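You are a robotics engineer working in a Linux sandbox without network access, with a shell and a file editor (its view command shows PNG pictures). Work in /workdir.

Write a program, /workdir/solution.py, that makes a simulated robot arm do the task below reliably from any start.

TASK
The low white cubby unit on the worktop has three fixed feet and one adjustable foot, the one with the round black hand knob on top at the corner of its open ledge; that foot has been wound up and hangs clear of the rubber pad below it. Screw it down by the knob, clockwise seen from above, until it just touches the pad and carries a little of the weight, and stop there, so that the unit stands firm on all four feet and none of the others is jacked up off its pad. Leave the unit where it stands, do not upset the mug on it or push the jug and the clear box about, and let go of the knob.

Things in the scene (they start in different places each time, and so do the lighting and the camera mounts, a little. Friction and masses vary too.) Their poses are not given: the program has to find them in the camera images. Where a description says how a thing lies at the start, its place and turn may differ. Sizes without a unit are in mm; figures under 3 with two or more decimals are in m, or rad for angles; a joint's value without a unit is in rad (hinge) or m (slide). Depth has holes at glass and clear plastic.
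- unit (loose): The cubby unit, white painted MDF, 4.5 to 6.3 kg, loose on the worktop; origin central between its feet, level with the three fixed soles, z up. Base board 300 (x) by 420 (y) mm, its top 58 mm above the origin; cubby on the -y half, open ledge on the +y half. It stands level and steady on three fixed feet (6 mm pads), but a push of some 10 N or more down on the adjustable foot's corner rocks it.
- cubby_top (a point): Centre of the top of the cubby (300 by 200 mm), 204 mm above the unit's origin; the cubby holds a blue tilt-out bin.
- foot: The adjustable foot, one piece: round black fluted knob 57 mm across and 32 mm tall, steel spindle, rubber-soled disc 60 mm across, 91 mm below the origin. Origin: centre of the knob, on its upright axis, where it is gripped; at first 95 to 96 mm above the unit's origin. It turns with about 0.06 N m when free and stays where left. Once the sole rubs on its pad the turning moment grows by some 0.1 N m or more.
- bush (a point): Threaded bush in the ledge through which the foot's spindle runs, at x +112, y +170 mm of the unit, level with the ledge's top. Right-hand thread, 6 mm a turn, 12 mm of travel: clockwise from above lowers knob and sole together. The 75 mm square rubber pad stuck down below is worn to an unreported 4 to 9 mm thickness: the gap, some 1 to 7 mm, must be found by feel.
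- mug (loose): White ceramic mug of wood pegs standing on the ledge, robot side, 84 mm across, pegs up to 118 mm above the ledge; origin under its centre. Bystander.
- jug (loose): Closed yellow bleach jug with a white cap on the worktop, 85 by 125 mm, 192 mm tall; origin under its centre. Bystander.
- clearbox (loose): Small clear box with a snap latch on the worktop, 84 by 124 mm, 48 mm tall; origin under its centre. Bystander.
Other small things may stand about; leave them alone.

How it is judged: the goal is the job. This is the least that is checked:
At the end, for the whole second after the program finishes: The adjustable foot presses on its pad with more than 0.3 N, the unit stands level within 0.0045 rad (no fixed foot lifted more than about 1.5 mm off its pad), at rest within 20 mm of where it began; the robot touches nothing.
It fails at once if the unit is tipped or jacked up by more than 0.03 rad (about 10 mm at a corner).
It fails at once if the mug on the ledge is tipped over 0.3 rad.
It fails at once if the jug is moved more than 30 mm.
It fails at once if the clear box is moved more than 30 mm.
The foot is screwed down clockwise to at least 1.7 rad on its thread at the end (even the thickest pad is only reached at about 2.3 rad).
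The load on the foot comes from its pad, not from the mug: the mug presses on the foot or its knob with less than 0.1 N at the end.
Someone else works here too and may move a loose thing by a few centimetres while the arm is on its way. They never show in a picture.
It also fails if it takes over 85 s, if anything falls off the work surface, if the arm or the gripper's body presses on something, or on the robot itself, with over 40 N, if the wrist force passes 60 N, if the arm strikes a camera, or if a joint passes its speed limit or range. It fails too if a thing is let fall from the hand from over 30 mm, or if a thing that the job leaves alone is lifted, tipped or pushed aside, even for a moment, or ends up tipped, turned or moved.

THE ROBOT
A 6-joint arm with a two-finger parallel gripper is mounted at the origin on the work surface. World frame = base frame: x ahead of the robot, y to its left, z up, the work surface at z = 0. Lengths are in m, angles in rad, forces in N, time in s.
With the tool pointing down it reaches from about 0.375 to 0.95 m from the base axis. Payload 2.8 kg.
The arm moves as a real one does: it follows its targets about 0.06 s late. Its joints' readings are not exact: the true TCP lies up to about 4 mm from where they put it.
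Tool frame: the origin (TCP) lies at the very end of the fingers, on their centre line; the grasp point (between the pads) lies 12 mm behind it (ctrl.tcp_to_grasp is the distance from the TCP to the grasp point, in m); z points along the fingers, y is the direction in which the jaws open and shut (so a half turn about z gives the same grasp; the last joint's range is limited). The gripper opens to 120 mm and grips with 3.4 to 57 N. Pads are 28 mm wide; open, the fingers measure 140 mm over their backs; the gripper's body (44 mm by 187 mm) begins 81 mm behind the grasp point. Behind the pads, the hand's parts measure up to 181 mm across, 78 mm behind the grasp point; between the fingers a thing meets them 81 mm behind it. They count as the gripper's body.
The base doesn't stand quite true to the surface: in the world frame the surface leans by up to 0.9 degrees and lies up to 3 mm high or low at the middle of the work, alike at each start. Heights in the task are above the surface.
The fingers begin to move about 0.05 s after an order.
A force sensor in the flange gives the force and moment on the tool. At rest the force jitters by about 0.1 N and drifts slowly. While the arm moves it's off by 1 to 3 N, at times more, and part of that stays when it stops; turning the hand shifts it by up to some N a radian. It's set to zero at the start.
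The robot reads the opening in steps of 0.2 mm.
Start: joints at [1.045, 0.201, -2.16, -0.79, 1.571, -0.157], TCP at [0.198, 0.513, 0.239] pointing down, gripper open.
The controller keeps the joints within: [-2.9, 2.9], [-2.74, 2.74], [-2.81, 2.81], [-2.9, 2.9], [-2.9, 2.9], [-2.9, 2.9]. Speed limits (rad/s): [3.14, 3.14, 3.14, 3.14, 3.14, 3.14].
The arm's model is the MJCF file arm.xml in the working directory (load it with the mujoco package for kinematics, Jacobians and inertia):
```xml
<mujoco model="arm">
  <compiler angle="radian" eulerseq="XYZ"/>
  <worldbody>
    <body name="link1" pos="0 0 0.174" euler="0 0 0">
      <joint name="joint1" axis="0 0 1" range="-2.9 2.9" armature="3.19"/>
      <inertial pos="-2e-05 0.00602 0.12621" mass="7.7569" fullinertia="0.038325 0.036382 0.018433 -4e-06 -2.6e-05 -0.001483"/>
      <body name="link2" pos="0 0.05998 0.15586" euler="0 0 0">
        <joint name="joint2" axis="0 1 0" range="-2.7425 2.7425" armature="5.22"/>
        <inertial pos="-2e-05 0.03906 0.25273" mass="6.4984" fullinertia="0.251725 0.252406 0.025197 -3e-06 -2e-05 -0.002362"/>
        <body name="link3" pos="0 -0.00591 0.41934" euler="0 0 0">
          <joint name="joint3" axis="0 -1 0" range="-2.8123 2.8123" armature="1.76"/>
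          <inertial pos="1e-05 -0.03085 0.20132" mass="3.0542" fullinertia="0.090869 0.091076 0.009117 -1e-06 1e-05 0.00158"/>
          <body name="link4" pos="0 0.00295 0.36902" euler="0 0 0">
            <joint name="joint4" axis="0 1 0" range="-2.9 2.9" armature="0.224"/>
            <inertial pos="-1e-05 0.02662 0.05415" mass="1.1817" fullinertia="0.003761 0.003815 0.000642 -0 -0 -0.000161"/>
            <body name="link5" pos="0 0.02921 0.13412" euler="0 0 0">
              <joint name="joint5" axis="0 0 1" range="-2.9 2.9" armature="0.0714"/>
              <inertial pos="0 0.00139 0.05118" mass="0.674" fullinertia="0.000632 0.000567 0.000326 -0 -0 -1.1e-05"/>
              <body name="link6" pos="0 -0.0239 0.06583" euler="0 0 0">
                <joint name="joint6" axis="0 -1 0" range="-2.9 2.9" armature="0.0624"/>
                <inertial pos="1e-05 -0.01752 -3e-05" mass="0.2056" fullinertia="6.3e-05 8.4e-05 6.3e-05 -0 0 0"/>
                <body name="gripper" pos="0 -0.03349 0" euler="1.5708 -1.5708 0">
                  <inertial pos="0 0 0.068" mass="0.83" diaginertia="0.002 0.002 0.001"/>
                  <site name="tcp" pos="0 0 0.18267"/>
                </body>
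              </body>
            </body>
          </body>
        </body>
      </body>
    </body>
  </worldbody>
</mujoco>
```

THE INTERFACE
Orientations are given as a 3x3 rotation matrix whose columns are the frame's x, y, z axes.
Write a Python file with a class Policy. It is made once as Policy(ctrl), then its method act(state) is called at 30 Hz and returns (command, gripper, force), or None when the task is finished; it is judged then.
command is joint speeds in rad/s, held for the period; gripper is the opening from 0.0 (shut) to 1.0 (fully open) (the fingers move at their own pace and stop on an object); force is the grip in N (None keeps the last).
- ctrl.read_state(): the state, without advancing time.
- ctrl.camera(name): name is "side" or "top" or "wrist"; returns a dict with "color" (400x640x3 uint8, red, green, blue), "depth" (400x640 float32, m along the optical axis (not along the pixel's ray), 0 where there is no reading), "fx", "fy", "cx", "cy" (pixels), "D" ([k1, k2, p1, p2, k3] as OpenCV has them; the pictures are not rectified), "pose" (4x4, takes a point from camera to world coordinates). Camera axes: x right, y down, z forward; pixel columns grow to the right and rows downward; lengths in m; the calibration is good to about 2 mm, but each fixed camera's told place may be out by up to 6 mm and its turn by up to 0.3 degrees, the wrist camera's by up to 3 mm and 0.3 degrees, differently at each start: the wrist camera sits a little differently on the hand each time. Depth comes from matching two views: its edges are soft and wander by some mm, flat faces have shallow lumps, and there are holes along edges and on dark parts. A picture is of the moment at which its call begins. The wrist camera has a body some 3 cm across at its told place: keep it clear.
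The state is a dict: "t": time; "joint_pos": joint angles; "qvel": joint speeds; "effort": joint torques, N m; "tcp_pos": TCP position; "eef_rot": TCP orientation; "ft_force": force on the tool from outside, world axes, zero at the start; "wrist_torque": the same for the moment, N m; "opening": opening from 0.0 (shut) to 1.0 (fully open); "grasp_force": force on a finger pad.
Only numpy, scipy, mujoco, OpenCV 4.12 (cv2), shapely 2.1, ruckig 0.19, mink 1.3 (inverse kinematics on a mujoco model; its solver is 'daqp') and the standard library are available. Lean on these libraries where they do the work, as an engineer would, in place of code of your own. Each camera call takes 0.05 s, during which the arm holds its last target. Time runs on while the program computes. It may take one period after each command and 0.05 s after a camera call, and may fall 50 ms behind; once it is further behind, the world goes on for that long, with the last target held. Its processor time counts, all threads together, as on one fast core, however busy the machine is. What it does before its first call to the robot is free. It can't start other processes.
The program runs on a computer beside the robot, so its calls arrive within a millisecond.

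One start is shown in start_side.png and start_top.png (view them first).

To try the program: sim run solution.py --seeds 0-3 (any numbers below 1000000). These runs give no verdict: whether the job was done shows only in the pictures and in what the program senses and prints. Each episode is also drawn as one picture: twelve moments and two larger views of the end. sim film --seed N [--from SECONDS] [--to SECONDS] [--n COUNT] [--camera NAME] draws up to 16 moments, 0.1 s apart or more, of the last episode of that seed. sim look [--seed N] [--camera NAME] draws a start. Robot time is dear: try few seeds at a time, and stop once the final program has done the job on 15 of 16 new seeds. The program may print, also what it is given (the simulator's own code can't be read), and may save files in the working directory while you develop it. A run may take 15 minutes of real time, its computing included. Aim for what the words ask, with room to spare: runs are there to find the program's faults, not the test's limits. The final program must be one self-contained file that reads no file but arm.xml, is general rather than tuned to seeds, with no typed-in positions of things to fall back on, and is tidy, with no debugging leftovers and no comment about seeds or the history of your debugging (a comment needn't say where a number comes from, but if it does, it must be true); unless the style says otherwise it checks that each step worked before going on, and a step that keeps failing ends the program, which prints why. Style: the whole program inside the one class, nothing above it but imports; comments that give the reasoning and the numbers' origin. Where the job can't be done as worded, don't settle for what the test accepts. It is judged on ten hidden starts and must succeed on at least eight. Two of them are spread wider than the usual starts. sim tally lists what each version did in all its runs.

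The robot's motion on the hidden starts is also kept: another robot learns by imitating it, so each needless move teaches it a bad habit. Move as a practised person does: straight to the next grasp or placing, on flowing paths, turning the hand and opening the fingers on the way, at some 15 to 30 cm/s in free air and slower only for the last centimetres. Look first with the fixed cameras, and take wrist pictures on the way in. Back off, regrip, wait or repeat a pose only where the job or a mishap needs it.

View /workdir/start_side.png

View /workdir/start_top.png

```bash
cd /workdir; ls -la; sim --help; sim run --help; sim look --help; nproc
```

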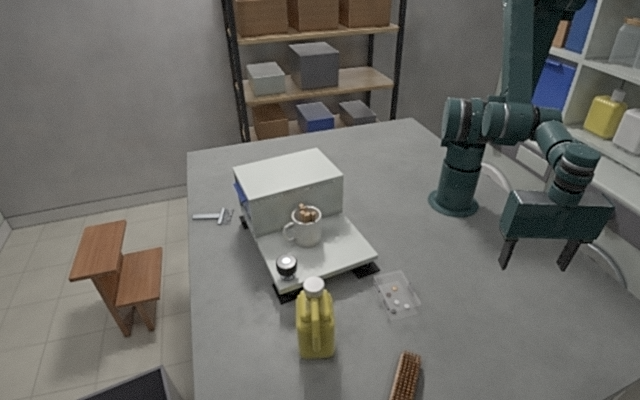

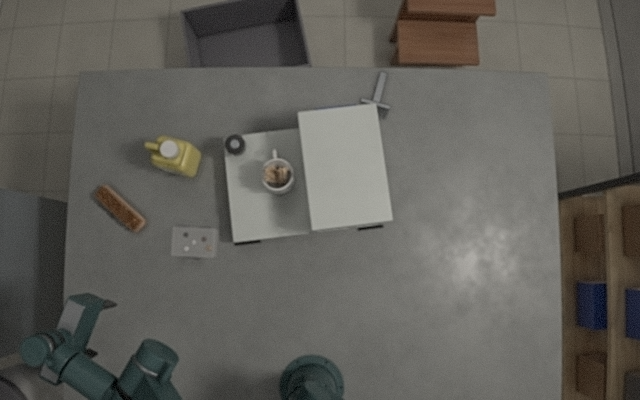

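```text
total 700
drwxr-xr-x  3 agent agent   4096 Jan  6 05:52 .
drwxr-xr-x 23 root  root    4096 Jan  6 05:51 ..
-rw-r--r--  1 agent agent   2091 Jan  1  1970 arm.xml
drwxr-xr-x  2 agent agent   4096 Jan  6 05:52 pics
-rw-r--r--  1 agent agent 356207 Jan  1  1970 start_side.png
-rw-r--r--  1 agent agent 342252 Jan  1  1970 start_top.png
usage: sim [-h] {run,look,film,tally} ...

positional arguments:
  {run,look,film,tally}

options:
  -h, --help            show this help message and exit
usage: sim run [-h] [--seeds SEEDS] [--film] program

positional arguments:
  program

options:
  -h, --help     show this help message and exit
  --seeds SEEDS
  --film
usage: sim look [-h] [--seed SEED] [--camera CAMERA]

options:
  -h, --help       show this help message and exit
  --seed SEED
  --camera CAMERA
4
```

```bash
cd /workdir; ls pics; for s in 1 2 3 4 5 6; do sim look --seed $s --camera top; done; sim look --seed 1 --camera wrist; ls pics; python -c "import matplotlib; print(matplotlib.__version__)"; python -V
```

```bash
cd /workdir; mkdir -p dev data; cat > dev/grab.py <<'E'
import numpy as np, pickle, os, time
class Policy:
    def __init__(s, ctrl):
        s.c=ctrl
    def act(s, st):
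        d={n:s.c.camera(n) for n in ('top','side','wrist')}
        d['st']=st
        n=len(os.listdir('/workdir/data'))
        pickle.dump(d,open(f'/workdir/data/start{n}.pkl','wb'))
        print(st, s.c.tcp_to_grasp, [a for a in dir(s.c) if a[0]!='_'])
        for k in ('top','side','wrist'): print(k,{a:b for a,b in d[k].items() if a not in('color','depth')})
        return None
E
sim run dev/grab.py --seeds 0-0; ls data pics
```

```text
picture: /workdir/pics/look_1.png
picture: /workdir/pics/look_2.png
picture: /workdir/pics/look_3.png
picture: /workdir/pics/look_4.png
picture: /workdir/pics/look_5.png
picture: /workdir/pics/look_6.png
picture: /workdir/pics/look_7.png
look_1.png
look_2.png
look_3.png
look_4.png
look_5.png
look_6.png
look_7.png
Python 3.13.15
Traceback (most recent call last):
  File "<string>", line 1, in <module>
    import matplotlib; print(matplotlib.__version__)
    ^^^^^^^^^^^^^^^^^
ModuleNotFoundError: No module named 'matplotlib'
```

```text
seed 0: ran (1.45 s)
  peaks (forces smoothed over 0.04 s; joint_speed as a share of its limit): {'wrist_N': 0.24, 'joint_speed': 0.0}
  printed:
    {'t': 0.0, 'joint_pos': array([ 1.04463243,  0.20095207, -2.16697236, -0.78566391,  1.57082754,
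           -0.15740431]), 'qvel': array([-4.14389942e-05,  1.43253263e-05, -1.79853636e-03, -9.75281447e-04,
           -1.94979575e-03, -9.73667138e-05]), 'effort': array([-2.54951345e-01, -4.12780434e+01,  1.52593153e+01, -3.85071576e+00,
           -9.85465666e-03,  1.84428757e-02]), 'tcp_pos': array([0.19599488, 0.50918363, 0.23444588]), 'eef_rot': array([[ 0.36042612,  0.93276983, -0.00578441],
           [ 0.93271911, -0.3604679 , -0.00989766],
           [-0.01131733, -0.00182785, -0.99993429]]), 'ft_force': array([0., 0., 0.]), 'wrist_torque': array([-4.95534687e-05, -6.97233136e-04,  4.21763575e-04]), 'grasp_force': 0.0, 'opening': 0.9996835443037975} 0.0115 ['Unreachable', 'camera', 'read_state', 'tcp_to_grasp']
    top {'fx': 445.2031905400912, 'fy': 445.2031905400912, 'cx': 313.952020686488, 'cy': 198.5579298008119, 'D': array([-0.12898067,  0.        ,  0.        ,  0.        ,  0.        ]), 'pose': array([[-7.32274868e-03, -9.92370805e-01,  1.23071372e-01,
             3.90498306e-01],
           [-9.99973185e-01,  7.25749919e-03, -9.78472901e-04,
            -2.00535227e-02],
           [ 7.78175538e-05, -1.23075237e-01, -9.92397340e-01,
             1.27545415e+00],
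           [ 0.00000000e+00,  0.00000000e+00,  0.00000000e+00,
             1.00000000e+00]])}
    side {'fx': 360.8343883346333, 'fy': 360.8343883346333, 'cx': 318.0699492728574, 'cy': 195.16028521760958, 'D': array([-0.084174,  0.      ,  0.      ,  0.      ,  0.      ]), 'pose': array([[-0.9650979 ,  0.12975427, -0.22748596,  0.79254178],
           [ 0.26072165,  0.55796604, -0.78784397,  0.87996738],
           [ 0.02470332, -0.81965708, -0.5723216 ,  0.79512307],
           [ 0.        ,  0.        ,  0.        ,  1.        ]])}
    wrist {'fx': 392.31147417718415, 'fy': 392.31147417718415, 'cx': 319.5091603400378, 'cy': 211.46449678971715, 'D': array([-0.05088201,  0.        ,  0.        ,  0.        ,  0.        ]), 'pose': array([[ 0.93269878, -0.34799394, -0.094727  ,  0.21467512],
           [-0.36065207, -0.90121858, -0.2402814 ,  0.57874047],
           [-0.00175326,  0.25827365, -0.96607021,  0.39629057],
           [ 0.        ,  0.        ,  0.        ,  1.        ]])}
1 run
data:
start0.pkl

pics:
look_1.png
look_2.png
look_3.png
look_4.png
look_5.png
look_6.png
look_7.png
```

```bash
cd /workdir; python -c "
import cv2,numpy as np
im=[cv2.imread(f'pics/look_{i}.png') for i in range(1,7)]
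print(im[0].shape)
cv2.imwrite('dev/m.png',np.vstack([np.hstack(im[i:i+2]) for i in (0,2,4)]))"; sim run dev/grab.py --seeds 1-7 | grep seed; sim tally
```

View /workdir/dev/m.png

View /workdir/pics/look_7.png

```text
(400, 640, 3)
seed 1: ran (1.45 s)
seed 2: ran (1.45 s)
seed 3: ran (1.45 s)
seed 4: ran (1.45 s)
seed 5: ran (1.45 s)
seed 6: ran (1.45 s)
seed 7: ran (1.45 s)
version 1, dev/grab.py: 8 runs, on seeds 0-7; peak wrist force 0 N, highest fall 0 mm, largest shift of a thing to be left alone 0 mm
The program as it stands hasn't run.
```

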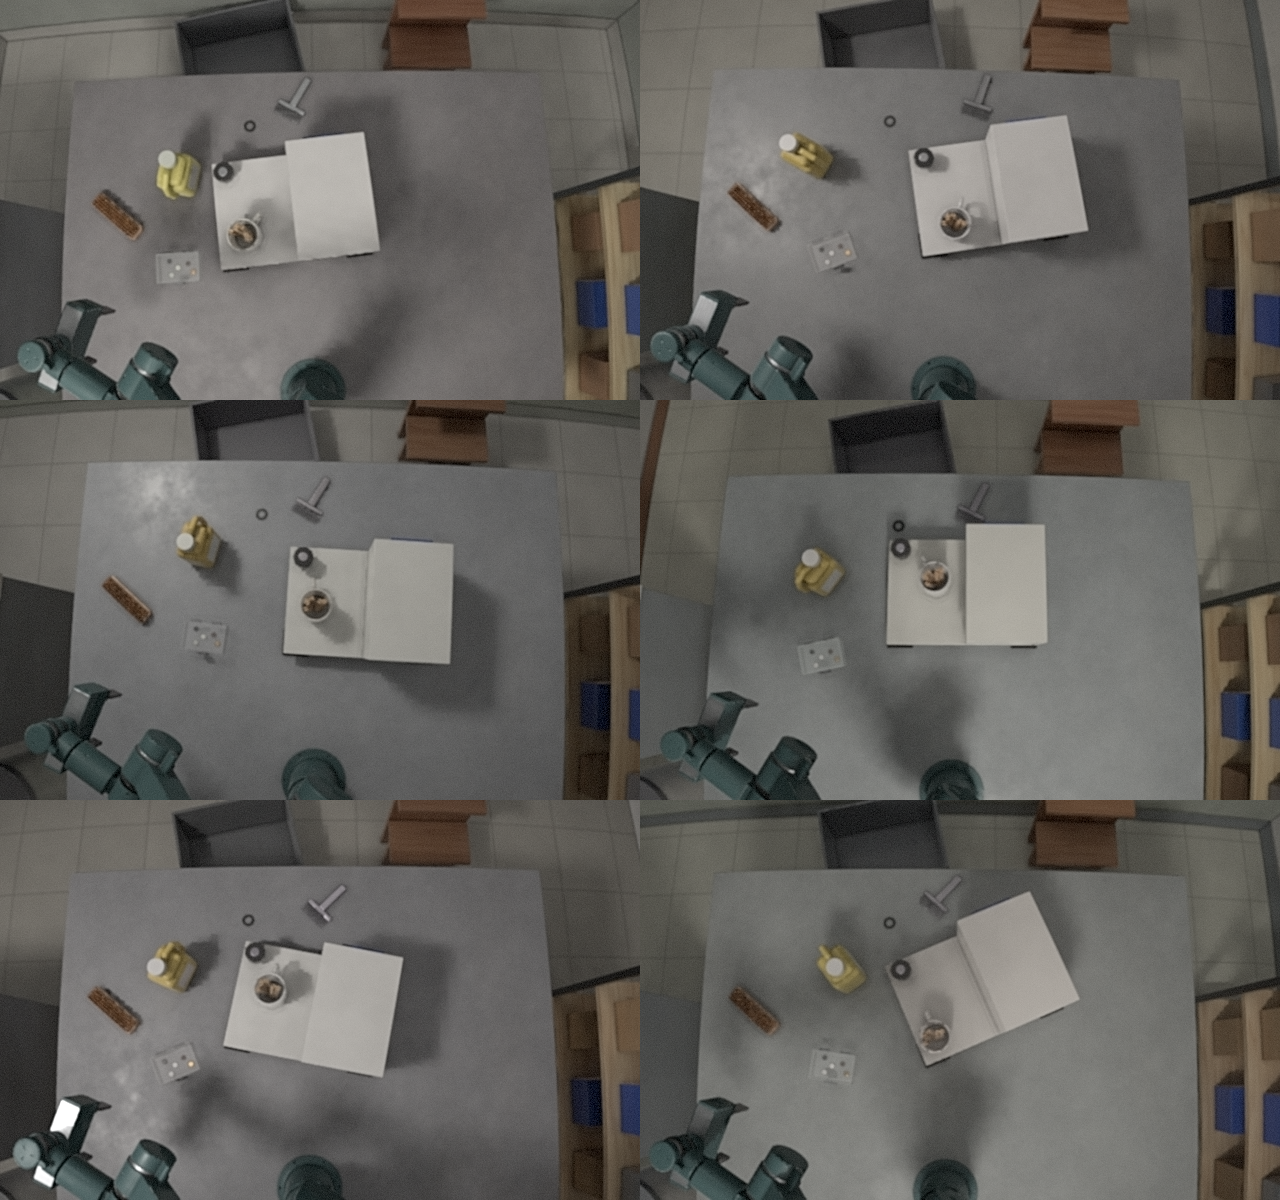

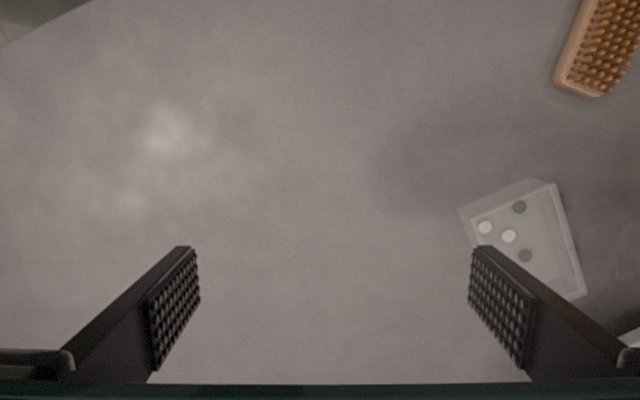

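```bash
cd /workdir; cat > dev/u.py <<'E'
import numpy as np, cv2, pickle
def rays(c):
    K=np.array([[c['fx'],0,c['cx']],[0,c['fy'],c['cy']],[0,0,1]])
    u,v=np.meshgrid(np.arange(640.),np.arange(400.))
    n=cv2.undistortPoints(np.stack([u,v],-1).reshape(-1,1,2),K,c['D']).reshape(400,640,2)
    return np.dstack([n,np.ones((400,640))])
def cloud(c):
    return (rays(c)*c['depth'][...,None])@c['pose'][:3,:3].T+c['pose'][:3,3]
def plane(P,ok):
    p=P[ok&(abs(P[...,2])<.025)]
    for tol in (.01,.005,.003):
        A=np.c_[p[:,:2],np.ones(len(p))];k=np.linalg.lstsq(A,p[:,2],rcond=None)[0];p=p[abs(A@k-p[:,2])<tol]
    return k
E
cat > dev/a.py <<'E'
from u import *
ims=[]
for i in range(8):
    d=pickle.load(open(f'data/start{i}.pkl','rb'))
    for n in('side','wrist','top'):
        c=d[n];P=cloud(c);ok=c['depth']>0;k=plane(P,ok);print(i,n,k.round(4),round(k@[.6,.1,1],4),end=' | ')
    h=P[...,2]-P[...,:2]@k[:2]-k[2]
    print(np.median(h[ok&(abs(h-.21)<.01)]),np.median(h[ok&(abs(h-.064)<.01)]))
    if i in(0,1,4,5):
        v=cv2.applyColorMap(np.clip(h/.22*255,0,255).astype('u1'),cv2.COLORMAP_TURBO);v[~ok]=0
        ims.append(cv2.resize(np.hstack([v[80:280,130:430],c['color'][80:280,130:430,::-1]]),None,fx=2,fy=2,interpolation=0))
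cv2.imwrite('dev/m.png',np.vstack(ims))
E
python dev/a.py
```

View /workdir/dev/m.png

```text
0 side [-0.0115  0.0034  0.0081] 0.0016 | 0 wrist [-0.0131  0.003   0.0054] -0.0022 | 0 top [-0.0073  0.0031  0.    ] -0.004 | 0.21068686644773665 0.06379795485292465
1 side [-0.0035  0.0038  0.0038] 0.0021 | 1 wrist [-0.0065  0.0016  0.0048] 0.001 | 1 top [-0.0047  0.0026  0.0023] -0.0003 | 0.21093929948389012 0.0648288905254795
2 side [-0.0054 -0.0012  0.0078] 0.0045 | 2 wrist [-0.0114  0.0018  0.0067] -0.0 | 2 top [-0.0075 -0.0013  0.0131] 0.0084 | 0.2092831842979015 0.06375403030850459
3 side [-0.0097  0.0038  0.0012] -0.0043 | 3 wrist [-0.0103  0.0013  0.0025] -0.0036 | 3 top [-0.0078  0.004   0.006 ] 0.0017 | 0.20918134461885574 0.06430608628730351
4 side [-0.0081  0.0002  0.0027] -0.0021 | 4 wrist [-0.0102  0.0016  0.0072] 0.0012 | 4 top [-0.01    0.0061  0.0098] 0.0045 | 0.20882844589825578 0.06334053703347078
5 side [-0.006   0.0038  0.    ] -0.0032 | 5 wrist [-0.0082  0.0025  0.0052] 0.0005 | 5 top [-0.0079  0.0025  0.0068] 0.0023 | 0.20908149009636487 0.06404744874620702
6 side [-0.0027  0.0014  0.0069] 0.0054 | 6 wrist [-0.0108  0.0016  0.0086] 0.0023 | 6 top [-0.0063 -0.0001  0.0149] 0.0111 | 0.20847433477466254 0.06367247025709434
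7 side [-0.0071  0.0024  0.0092] 0.0051 | 7 wrist [-0.0089 -0.0007  0.0085] 0.003 | 7 top [-0.0026  0.0014  0.0047] 0.0033 | 0.20932896562940517 0.06359188631174964
```

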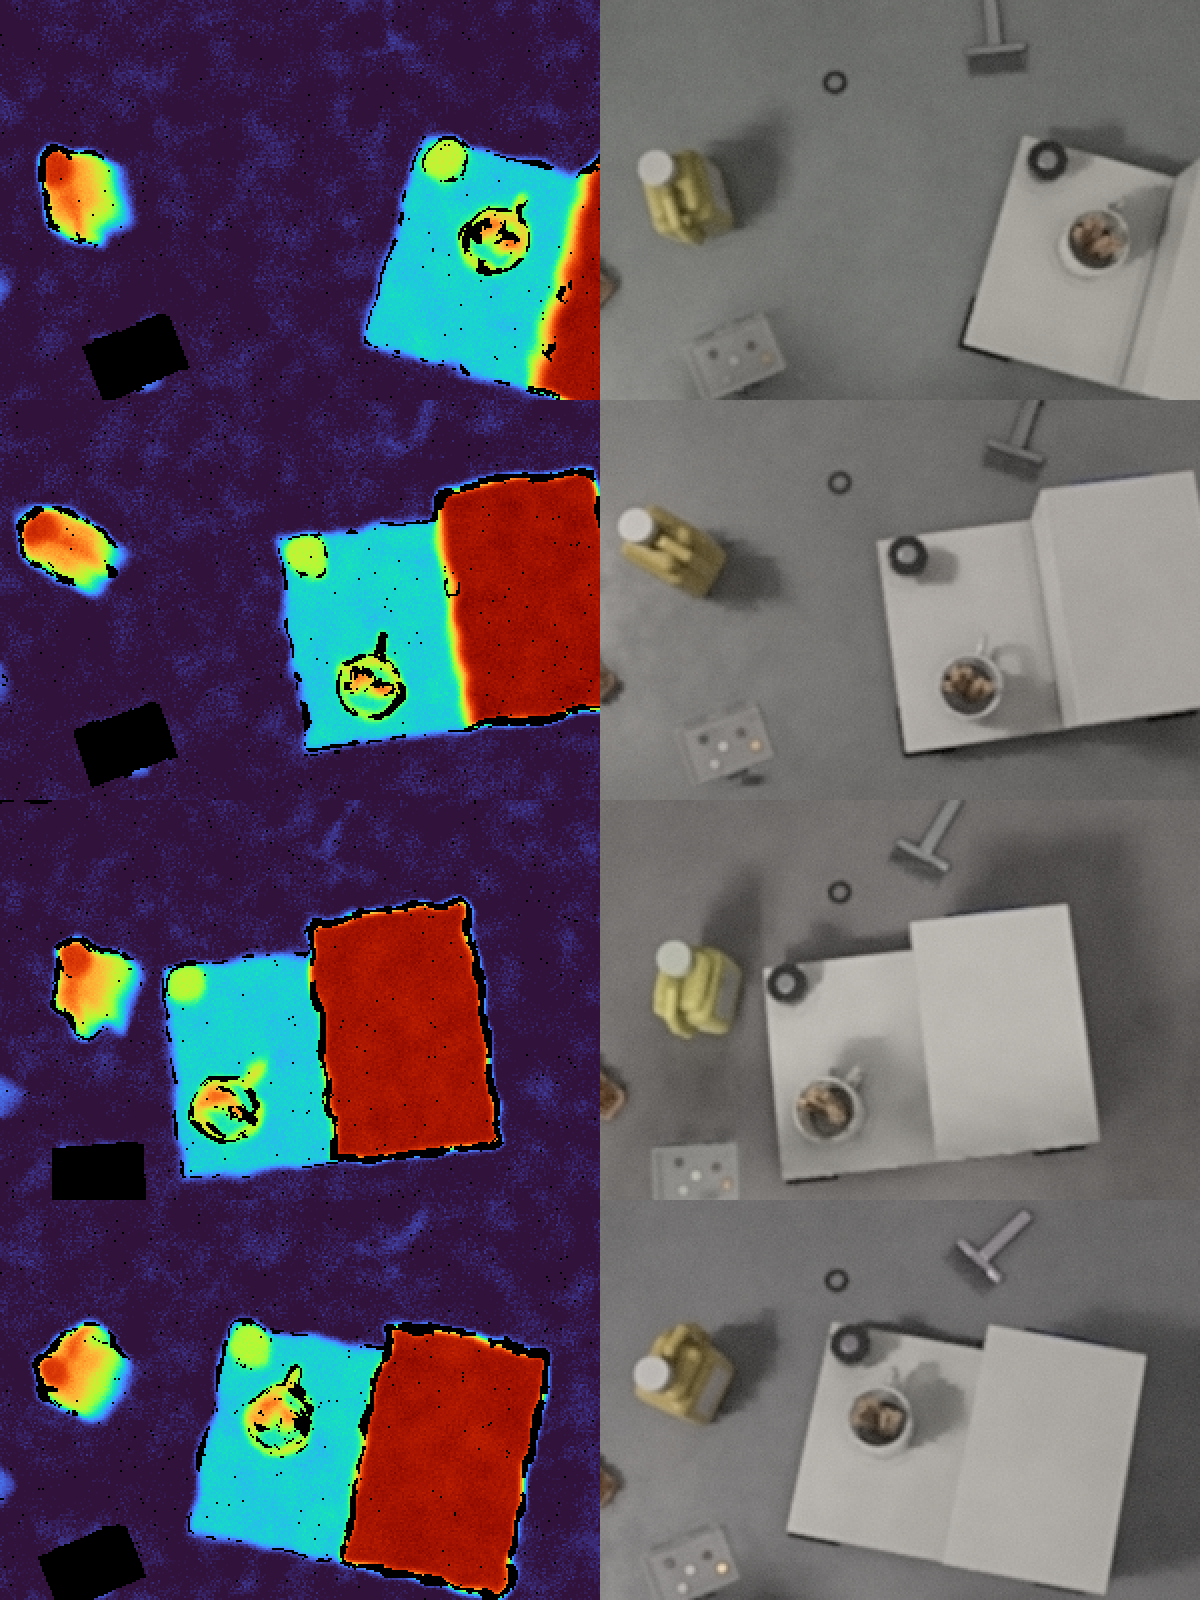

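```bash
cd /workdir; cat > dev/p1.py <<'E'
import numpy as np, cv2, mujoco, pickle, time
from ruckig import Ruckig, InputParameter, OutputParameter, Result
from scipy.spatial.transform import Rotation as Rot
DT=1/30
class Policy:
    def __init__(s, ctrl):
        s.c=ctrl; s.m=mujoco.MjModel.from_xml_path('arm.xml'); s.d=mujoco.MjData(s.m)
        s.log=[]; s.pics=[]; s.ph=''; s.g=s.run(); s.open=1.; s.force=15.
    def act(s, st):
        s.st=st
        try: v=next(s.g)
        except StopIteration:
            pickle.dump((s.log,s.pics),open('/workdir/data/p1_%d.pkl'%int(s.knob[0]*1e4),'wb')); print(int(s.knob[0]*1e4)); return None
        s.log.append(dict(st,ph=s.ph,qc=s.q.copy(),v=v))
        return v,s.open,s.force
    def fk(s,q):
        s.d.qpos[:]=q; mujoco.mj_kinematics(s.m,s.d); mujoco.mj_comPos(s.m,s.d)
        return s.d.site_xpos[0].copy(), s.d.site_xmat[0].reshape(3,3).copy()
    def step(s,p,q6):
        q=s.q.copy(); q[5]=q6; J=np.zeros((6,6))
        for _ in range(3):
            x,R=s.fk(q); mujoco.mj_jacSite(s.m,s.d,J[:3],J[3:],0)
            A=np.vstack([J[:3],R[:,:2].T@J[3:]])[:,:5]
            e=np.r_[p-x,R[:,:2].T@np.cross(R[:,2],-s.up)*.2]
            q[:5]+=np.linalg.solve(A,e)
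        v=(q-s.q)/DT; s.q=q; return v
    def cloud(s,c):
        K=np.array([[c['fx'],0,c['cx']],[0,c['fy'],c['cy']],[0,0,1]])
        u,v=np.meshgrid(np.arange(0,640.,2),np.arange(0,400.,2))
        n=cv2.undistortPoints(np.stack([u,v],-1).reshape(-1,1,2),K,c['D']).reshape(200,320,2)
        D=c['depth'][::2,::2]
        return (np.dstack([n,np.ones((200,320))])*D[...,None])@c['pose'][:3,:3].T+c['pose'][:3,3], D>0
    def cam(s,n):
        c=s.c.camera(n); s.pics.append((n,c,s.st)); return c
    def goto(s,x,v=.25):
        s.i.target_position=list(x); s.i.max_velocity=[v,v,v,1.6]
        while True:
            r=s.otg.update(s.i,s.o); s.o.pass_to_input(s.i); x=np.array(s.o.new_position)
            yield s.step(x[:3],x[3])
            if r==Result.Finished: return
    def wait(s,t):
        for _ in range(int(t*30)): yield np.zeros(6)
    def look(s):
        c=s.cam('wrist'); P,ok=s.cloud(c); g=c['color'][::2,::2].max(2)
        r=np.linalg.norm(P[...,:2]-s.knob[:2],axis=2)
        m=ok&(r<.07)&(abs(P[...,2]-s.knob[2])<.012)
        n,l,stt,_=cv2.connectedComponentsWithStats(m.astype('u1'))
        k=min([k for k in range(1,n) if stt[k,4]>100],key=lambda k:r[l==k].mean())
        p=P[l==k]; z=np.median(p[:,2]); p=p[p[:,2]>z-.004]
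        (x,y),rr=cv2.minEnclosingCircle(p[:,:2].astype('f4')*1000)
        s.knob=np.array([x/1000,y/1000,z]); print('wrist',s.knob,rr,p.mean(0))
    def run(s):
        s.q=s.st['joint_pos'].copy()
        P,ok=s.cloud(s.cam('top')); p=P[ok&(abs(P[...,2])<.025)]
        for tol in (.01,.005,.003):
            A=np.c_[p[:,:2],np.ones(len(p))];k=np.linalg.lstsq(A,p[:,2],rcond=None)[0];p=p[abs(A@k-p[:,2])<tol]
        s.up=np.r_[-k[:2],1];s.up/=np.linalg.norm(s.up)
        h=P[...,2]-P[...,:2]@k[:2]-k[2]
        def big(z):
            n,l,stt,_=cv2.connectedComponentsWithStats((ok&(abs(h-z)<.008)).astype('u1')); return P[l==1+np.argmax(stt[1:,4])][:,:2]
        T=big(.21);L=big(.064)
        c,wh,a=cv2.minAreaRect(T.astype('f4')*1000); c=np.array(c)/1000; a=np.radians(a)
        if wh[0]>wh[1]: a+=np.pi/2
        ey=np.array([np.cos(a),np.sin(a)]); ey*=np.sign(ey@(L.mean(0)-c)); ex=np.array([ey[1],-ey[0]])
        kn=c+.112*ex+.28*ey; s.knob=np.r_[kn,kn@k[:2]+k[2]+.1175]; print(wh,s.knob)
        s.otg=Ruckig(4,DT); s.i=InputParameter(4); s.o=OutputParameter(4)
        s.i.current_position=list(np.r_[s.fk(s.q)[0],s.q[5]]); s.i.max_acceleration=[.6,.6,.6,4]; s.i.max_jerk=[3,3,3,20]
        s.ph='go'; s.open=.68
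        yield from s.goto(np.r_[s.knob+[0,0,.13],-2.8]); yield from s.wait(.3)
        s.look()
        yield from s.goto(np.r_[s.knob+[0,0,.04],-2.8]); yield from s.wait(.3)
        s.look()
        p=s.knob-[0,0,.016]
        yield from s.goto(np.r_[p,-2.8],.1); s.ph='rest'; yield from s.wait(.5)
        s.cam('wrist'); print('err',s.st['tcp_pos']-p)
        f0=s.st['ft_force'].copy(); s.ph='close'; s.open=0
        for i in range(40):
            p=p+np.clip((s.st['ft_force']-f0)*.0005,-.005,.005)*DT
            yield s.step(p,-2.8)
        s.cam('wrist')
        s.ph='turn'; q6=-2.8; w=0; m0=s.st['wrist_torque'][2]
        while q6<2.75:
            w=min(w+2*DT,.9); q6+=w*DT; f=s.st['ft_force']-f0
            p=p-s.up*w*DT*.006/2/np.pi+np.clip(f*.0005,-.005,.005)*DT
            if np.linalg.norm(f)>25 or abs(s.st['wrist_torque'][2]-m0)>.3: break
            yield s.step(p,q6)
        s.ph='stop'; yield from s.wait(.5); s.cam('wrist')
        s.ph='open'; s.open=.68; yield from s.wait(.8)
        s.ph='free'
        s.i.current_position=list(np.r_[p,q6])
        yield from s.goto(np.r_[p,-2.8]); yield from s.wait(.4)
E
cat > dev/pl.py <<'E'
import numpy as np,cv2
def plot(rows,t,fn,W=1400,H=190,marks=()):
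    ims=[]
    for name,Y in rows:
        Y=np.array(Y,float).reshape(len(t),-1);im=np.full((H,W,3),255,'u1');lo,hi=Y.min(),Y.max()+1e-9
        X=(t-t[0])/(t[-1]-t[0])*(W-70)+60
        for v in np.linspace(lo,hi,5):
            y=int(H-10-(v-lo)/(hi-lo)*(H-25));cv2.line(im,(60,y),(W,y),(225,)*3);cv2.putText(im,'%.3g'%v,(0,y+4),0,.4,(0,0,0))
        for k in range(int(t[0])+1,int(t[-1])+1):
            x=int(np.interp(k,t,X));cv2.line(im,(x,0),(x,H),(235,)*3);cv2.putText(im,str(k),(x,H-1),0,.35,(0,0,0))
        for tm,l in marks:
            x=int(np.interp(tm,t,X));cv2.line(im,(x,0),(x,H),(150,)*3);cv2.putText(im,l,(x,24),0,.35,(0,0,0))
        for j in range(Y.shape[1]):
            cv2.polylines(im,[np.c_[X,H-10-(Y[:,j]-lo)/(hi-lo)*(H-25)].astype('i4')],False,[(0,0,220),(0,150,0),(220,0,0),(0,0,0),(200,0,200),(0,170,220)][j%6],1,cv2.LINE_AA)
        cv2.putText(im,name,(70,12),0,.45,(0,0,0));ims.append(im)
    cv2.imwrite(fn,np.vstack(ims))
if __name__=='__main__':
    import sys,pickle
    log,pics=pickle.load(open(sys.argv[1],'rb'))
    g=lambda k:np.array([l[k] for l in log]);t=g('t');R=g('eef_rot')
    marks=[(l['t'],l['ph']) for a,l in zip([{'ph':0}]+log,log) if a['ph']!=l['ph']]
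    p=g('tcp_pos');i=[k for k,l in enumerate(log) if l['ph']=='close'][0]
    plot([('F world',g('ft_force')),('F tool',np.einsum('nij,ni->nj',R,g('ft_force'))),('Mxy',g('wrist_torque')[:,:2]),('Mz',g('wrist_torque')[:,2]),('q6',g('joint_pos')[:,5]),('dp mm',np.clip((p-p[i])*1e3,-9,9)),('open mm',np.clip(g('opening')*120,50,65)),('grasp',g('grasp_force'))],t,'dev/m.png',marks=marks)
    w=[c['color'][...,::-1] for n,c,_ in pics if n=='wrist']
    w+= [w[0]*0]*(len(w)%2)
    cv2.imwrite('dev/w.png',np.vstack([np.hstack(w[i:i+2]) for i in range(0,len(w),2)]))
E
sim run dev/p1.py --seeds 5-5; python dev/pl.py data/p1_*.pkl
```

View /workdir/dev/m.png

View /workdir/dev/w.png

```text
seed 5: ran (13.83 s)
  peaks (forces smoothed over 0.04 s; joint_speed as a share of its limit): {'wrist_N': 8.06, 'joint_speed': 0.51}
  printed:
    (193.07662963867188, 292.406494140625) [0.66010143 0.1385086  0.11945657]
    wrist [0.64912091 0.14554959 0.11849372] 26.958240509033203 [0.64814597 0.14575476 0.11855609]
    wrist [0.64917584 0.14550763 0.11831703] 27.34560203552246 [0.6471787  0.14569215 0.11841338]
    err [0.00468319 0.00034567 0.00322748]
    6491
seed 5 drawn, picture: /workdir/pics/film_9_5.png
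1 run
```

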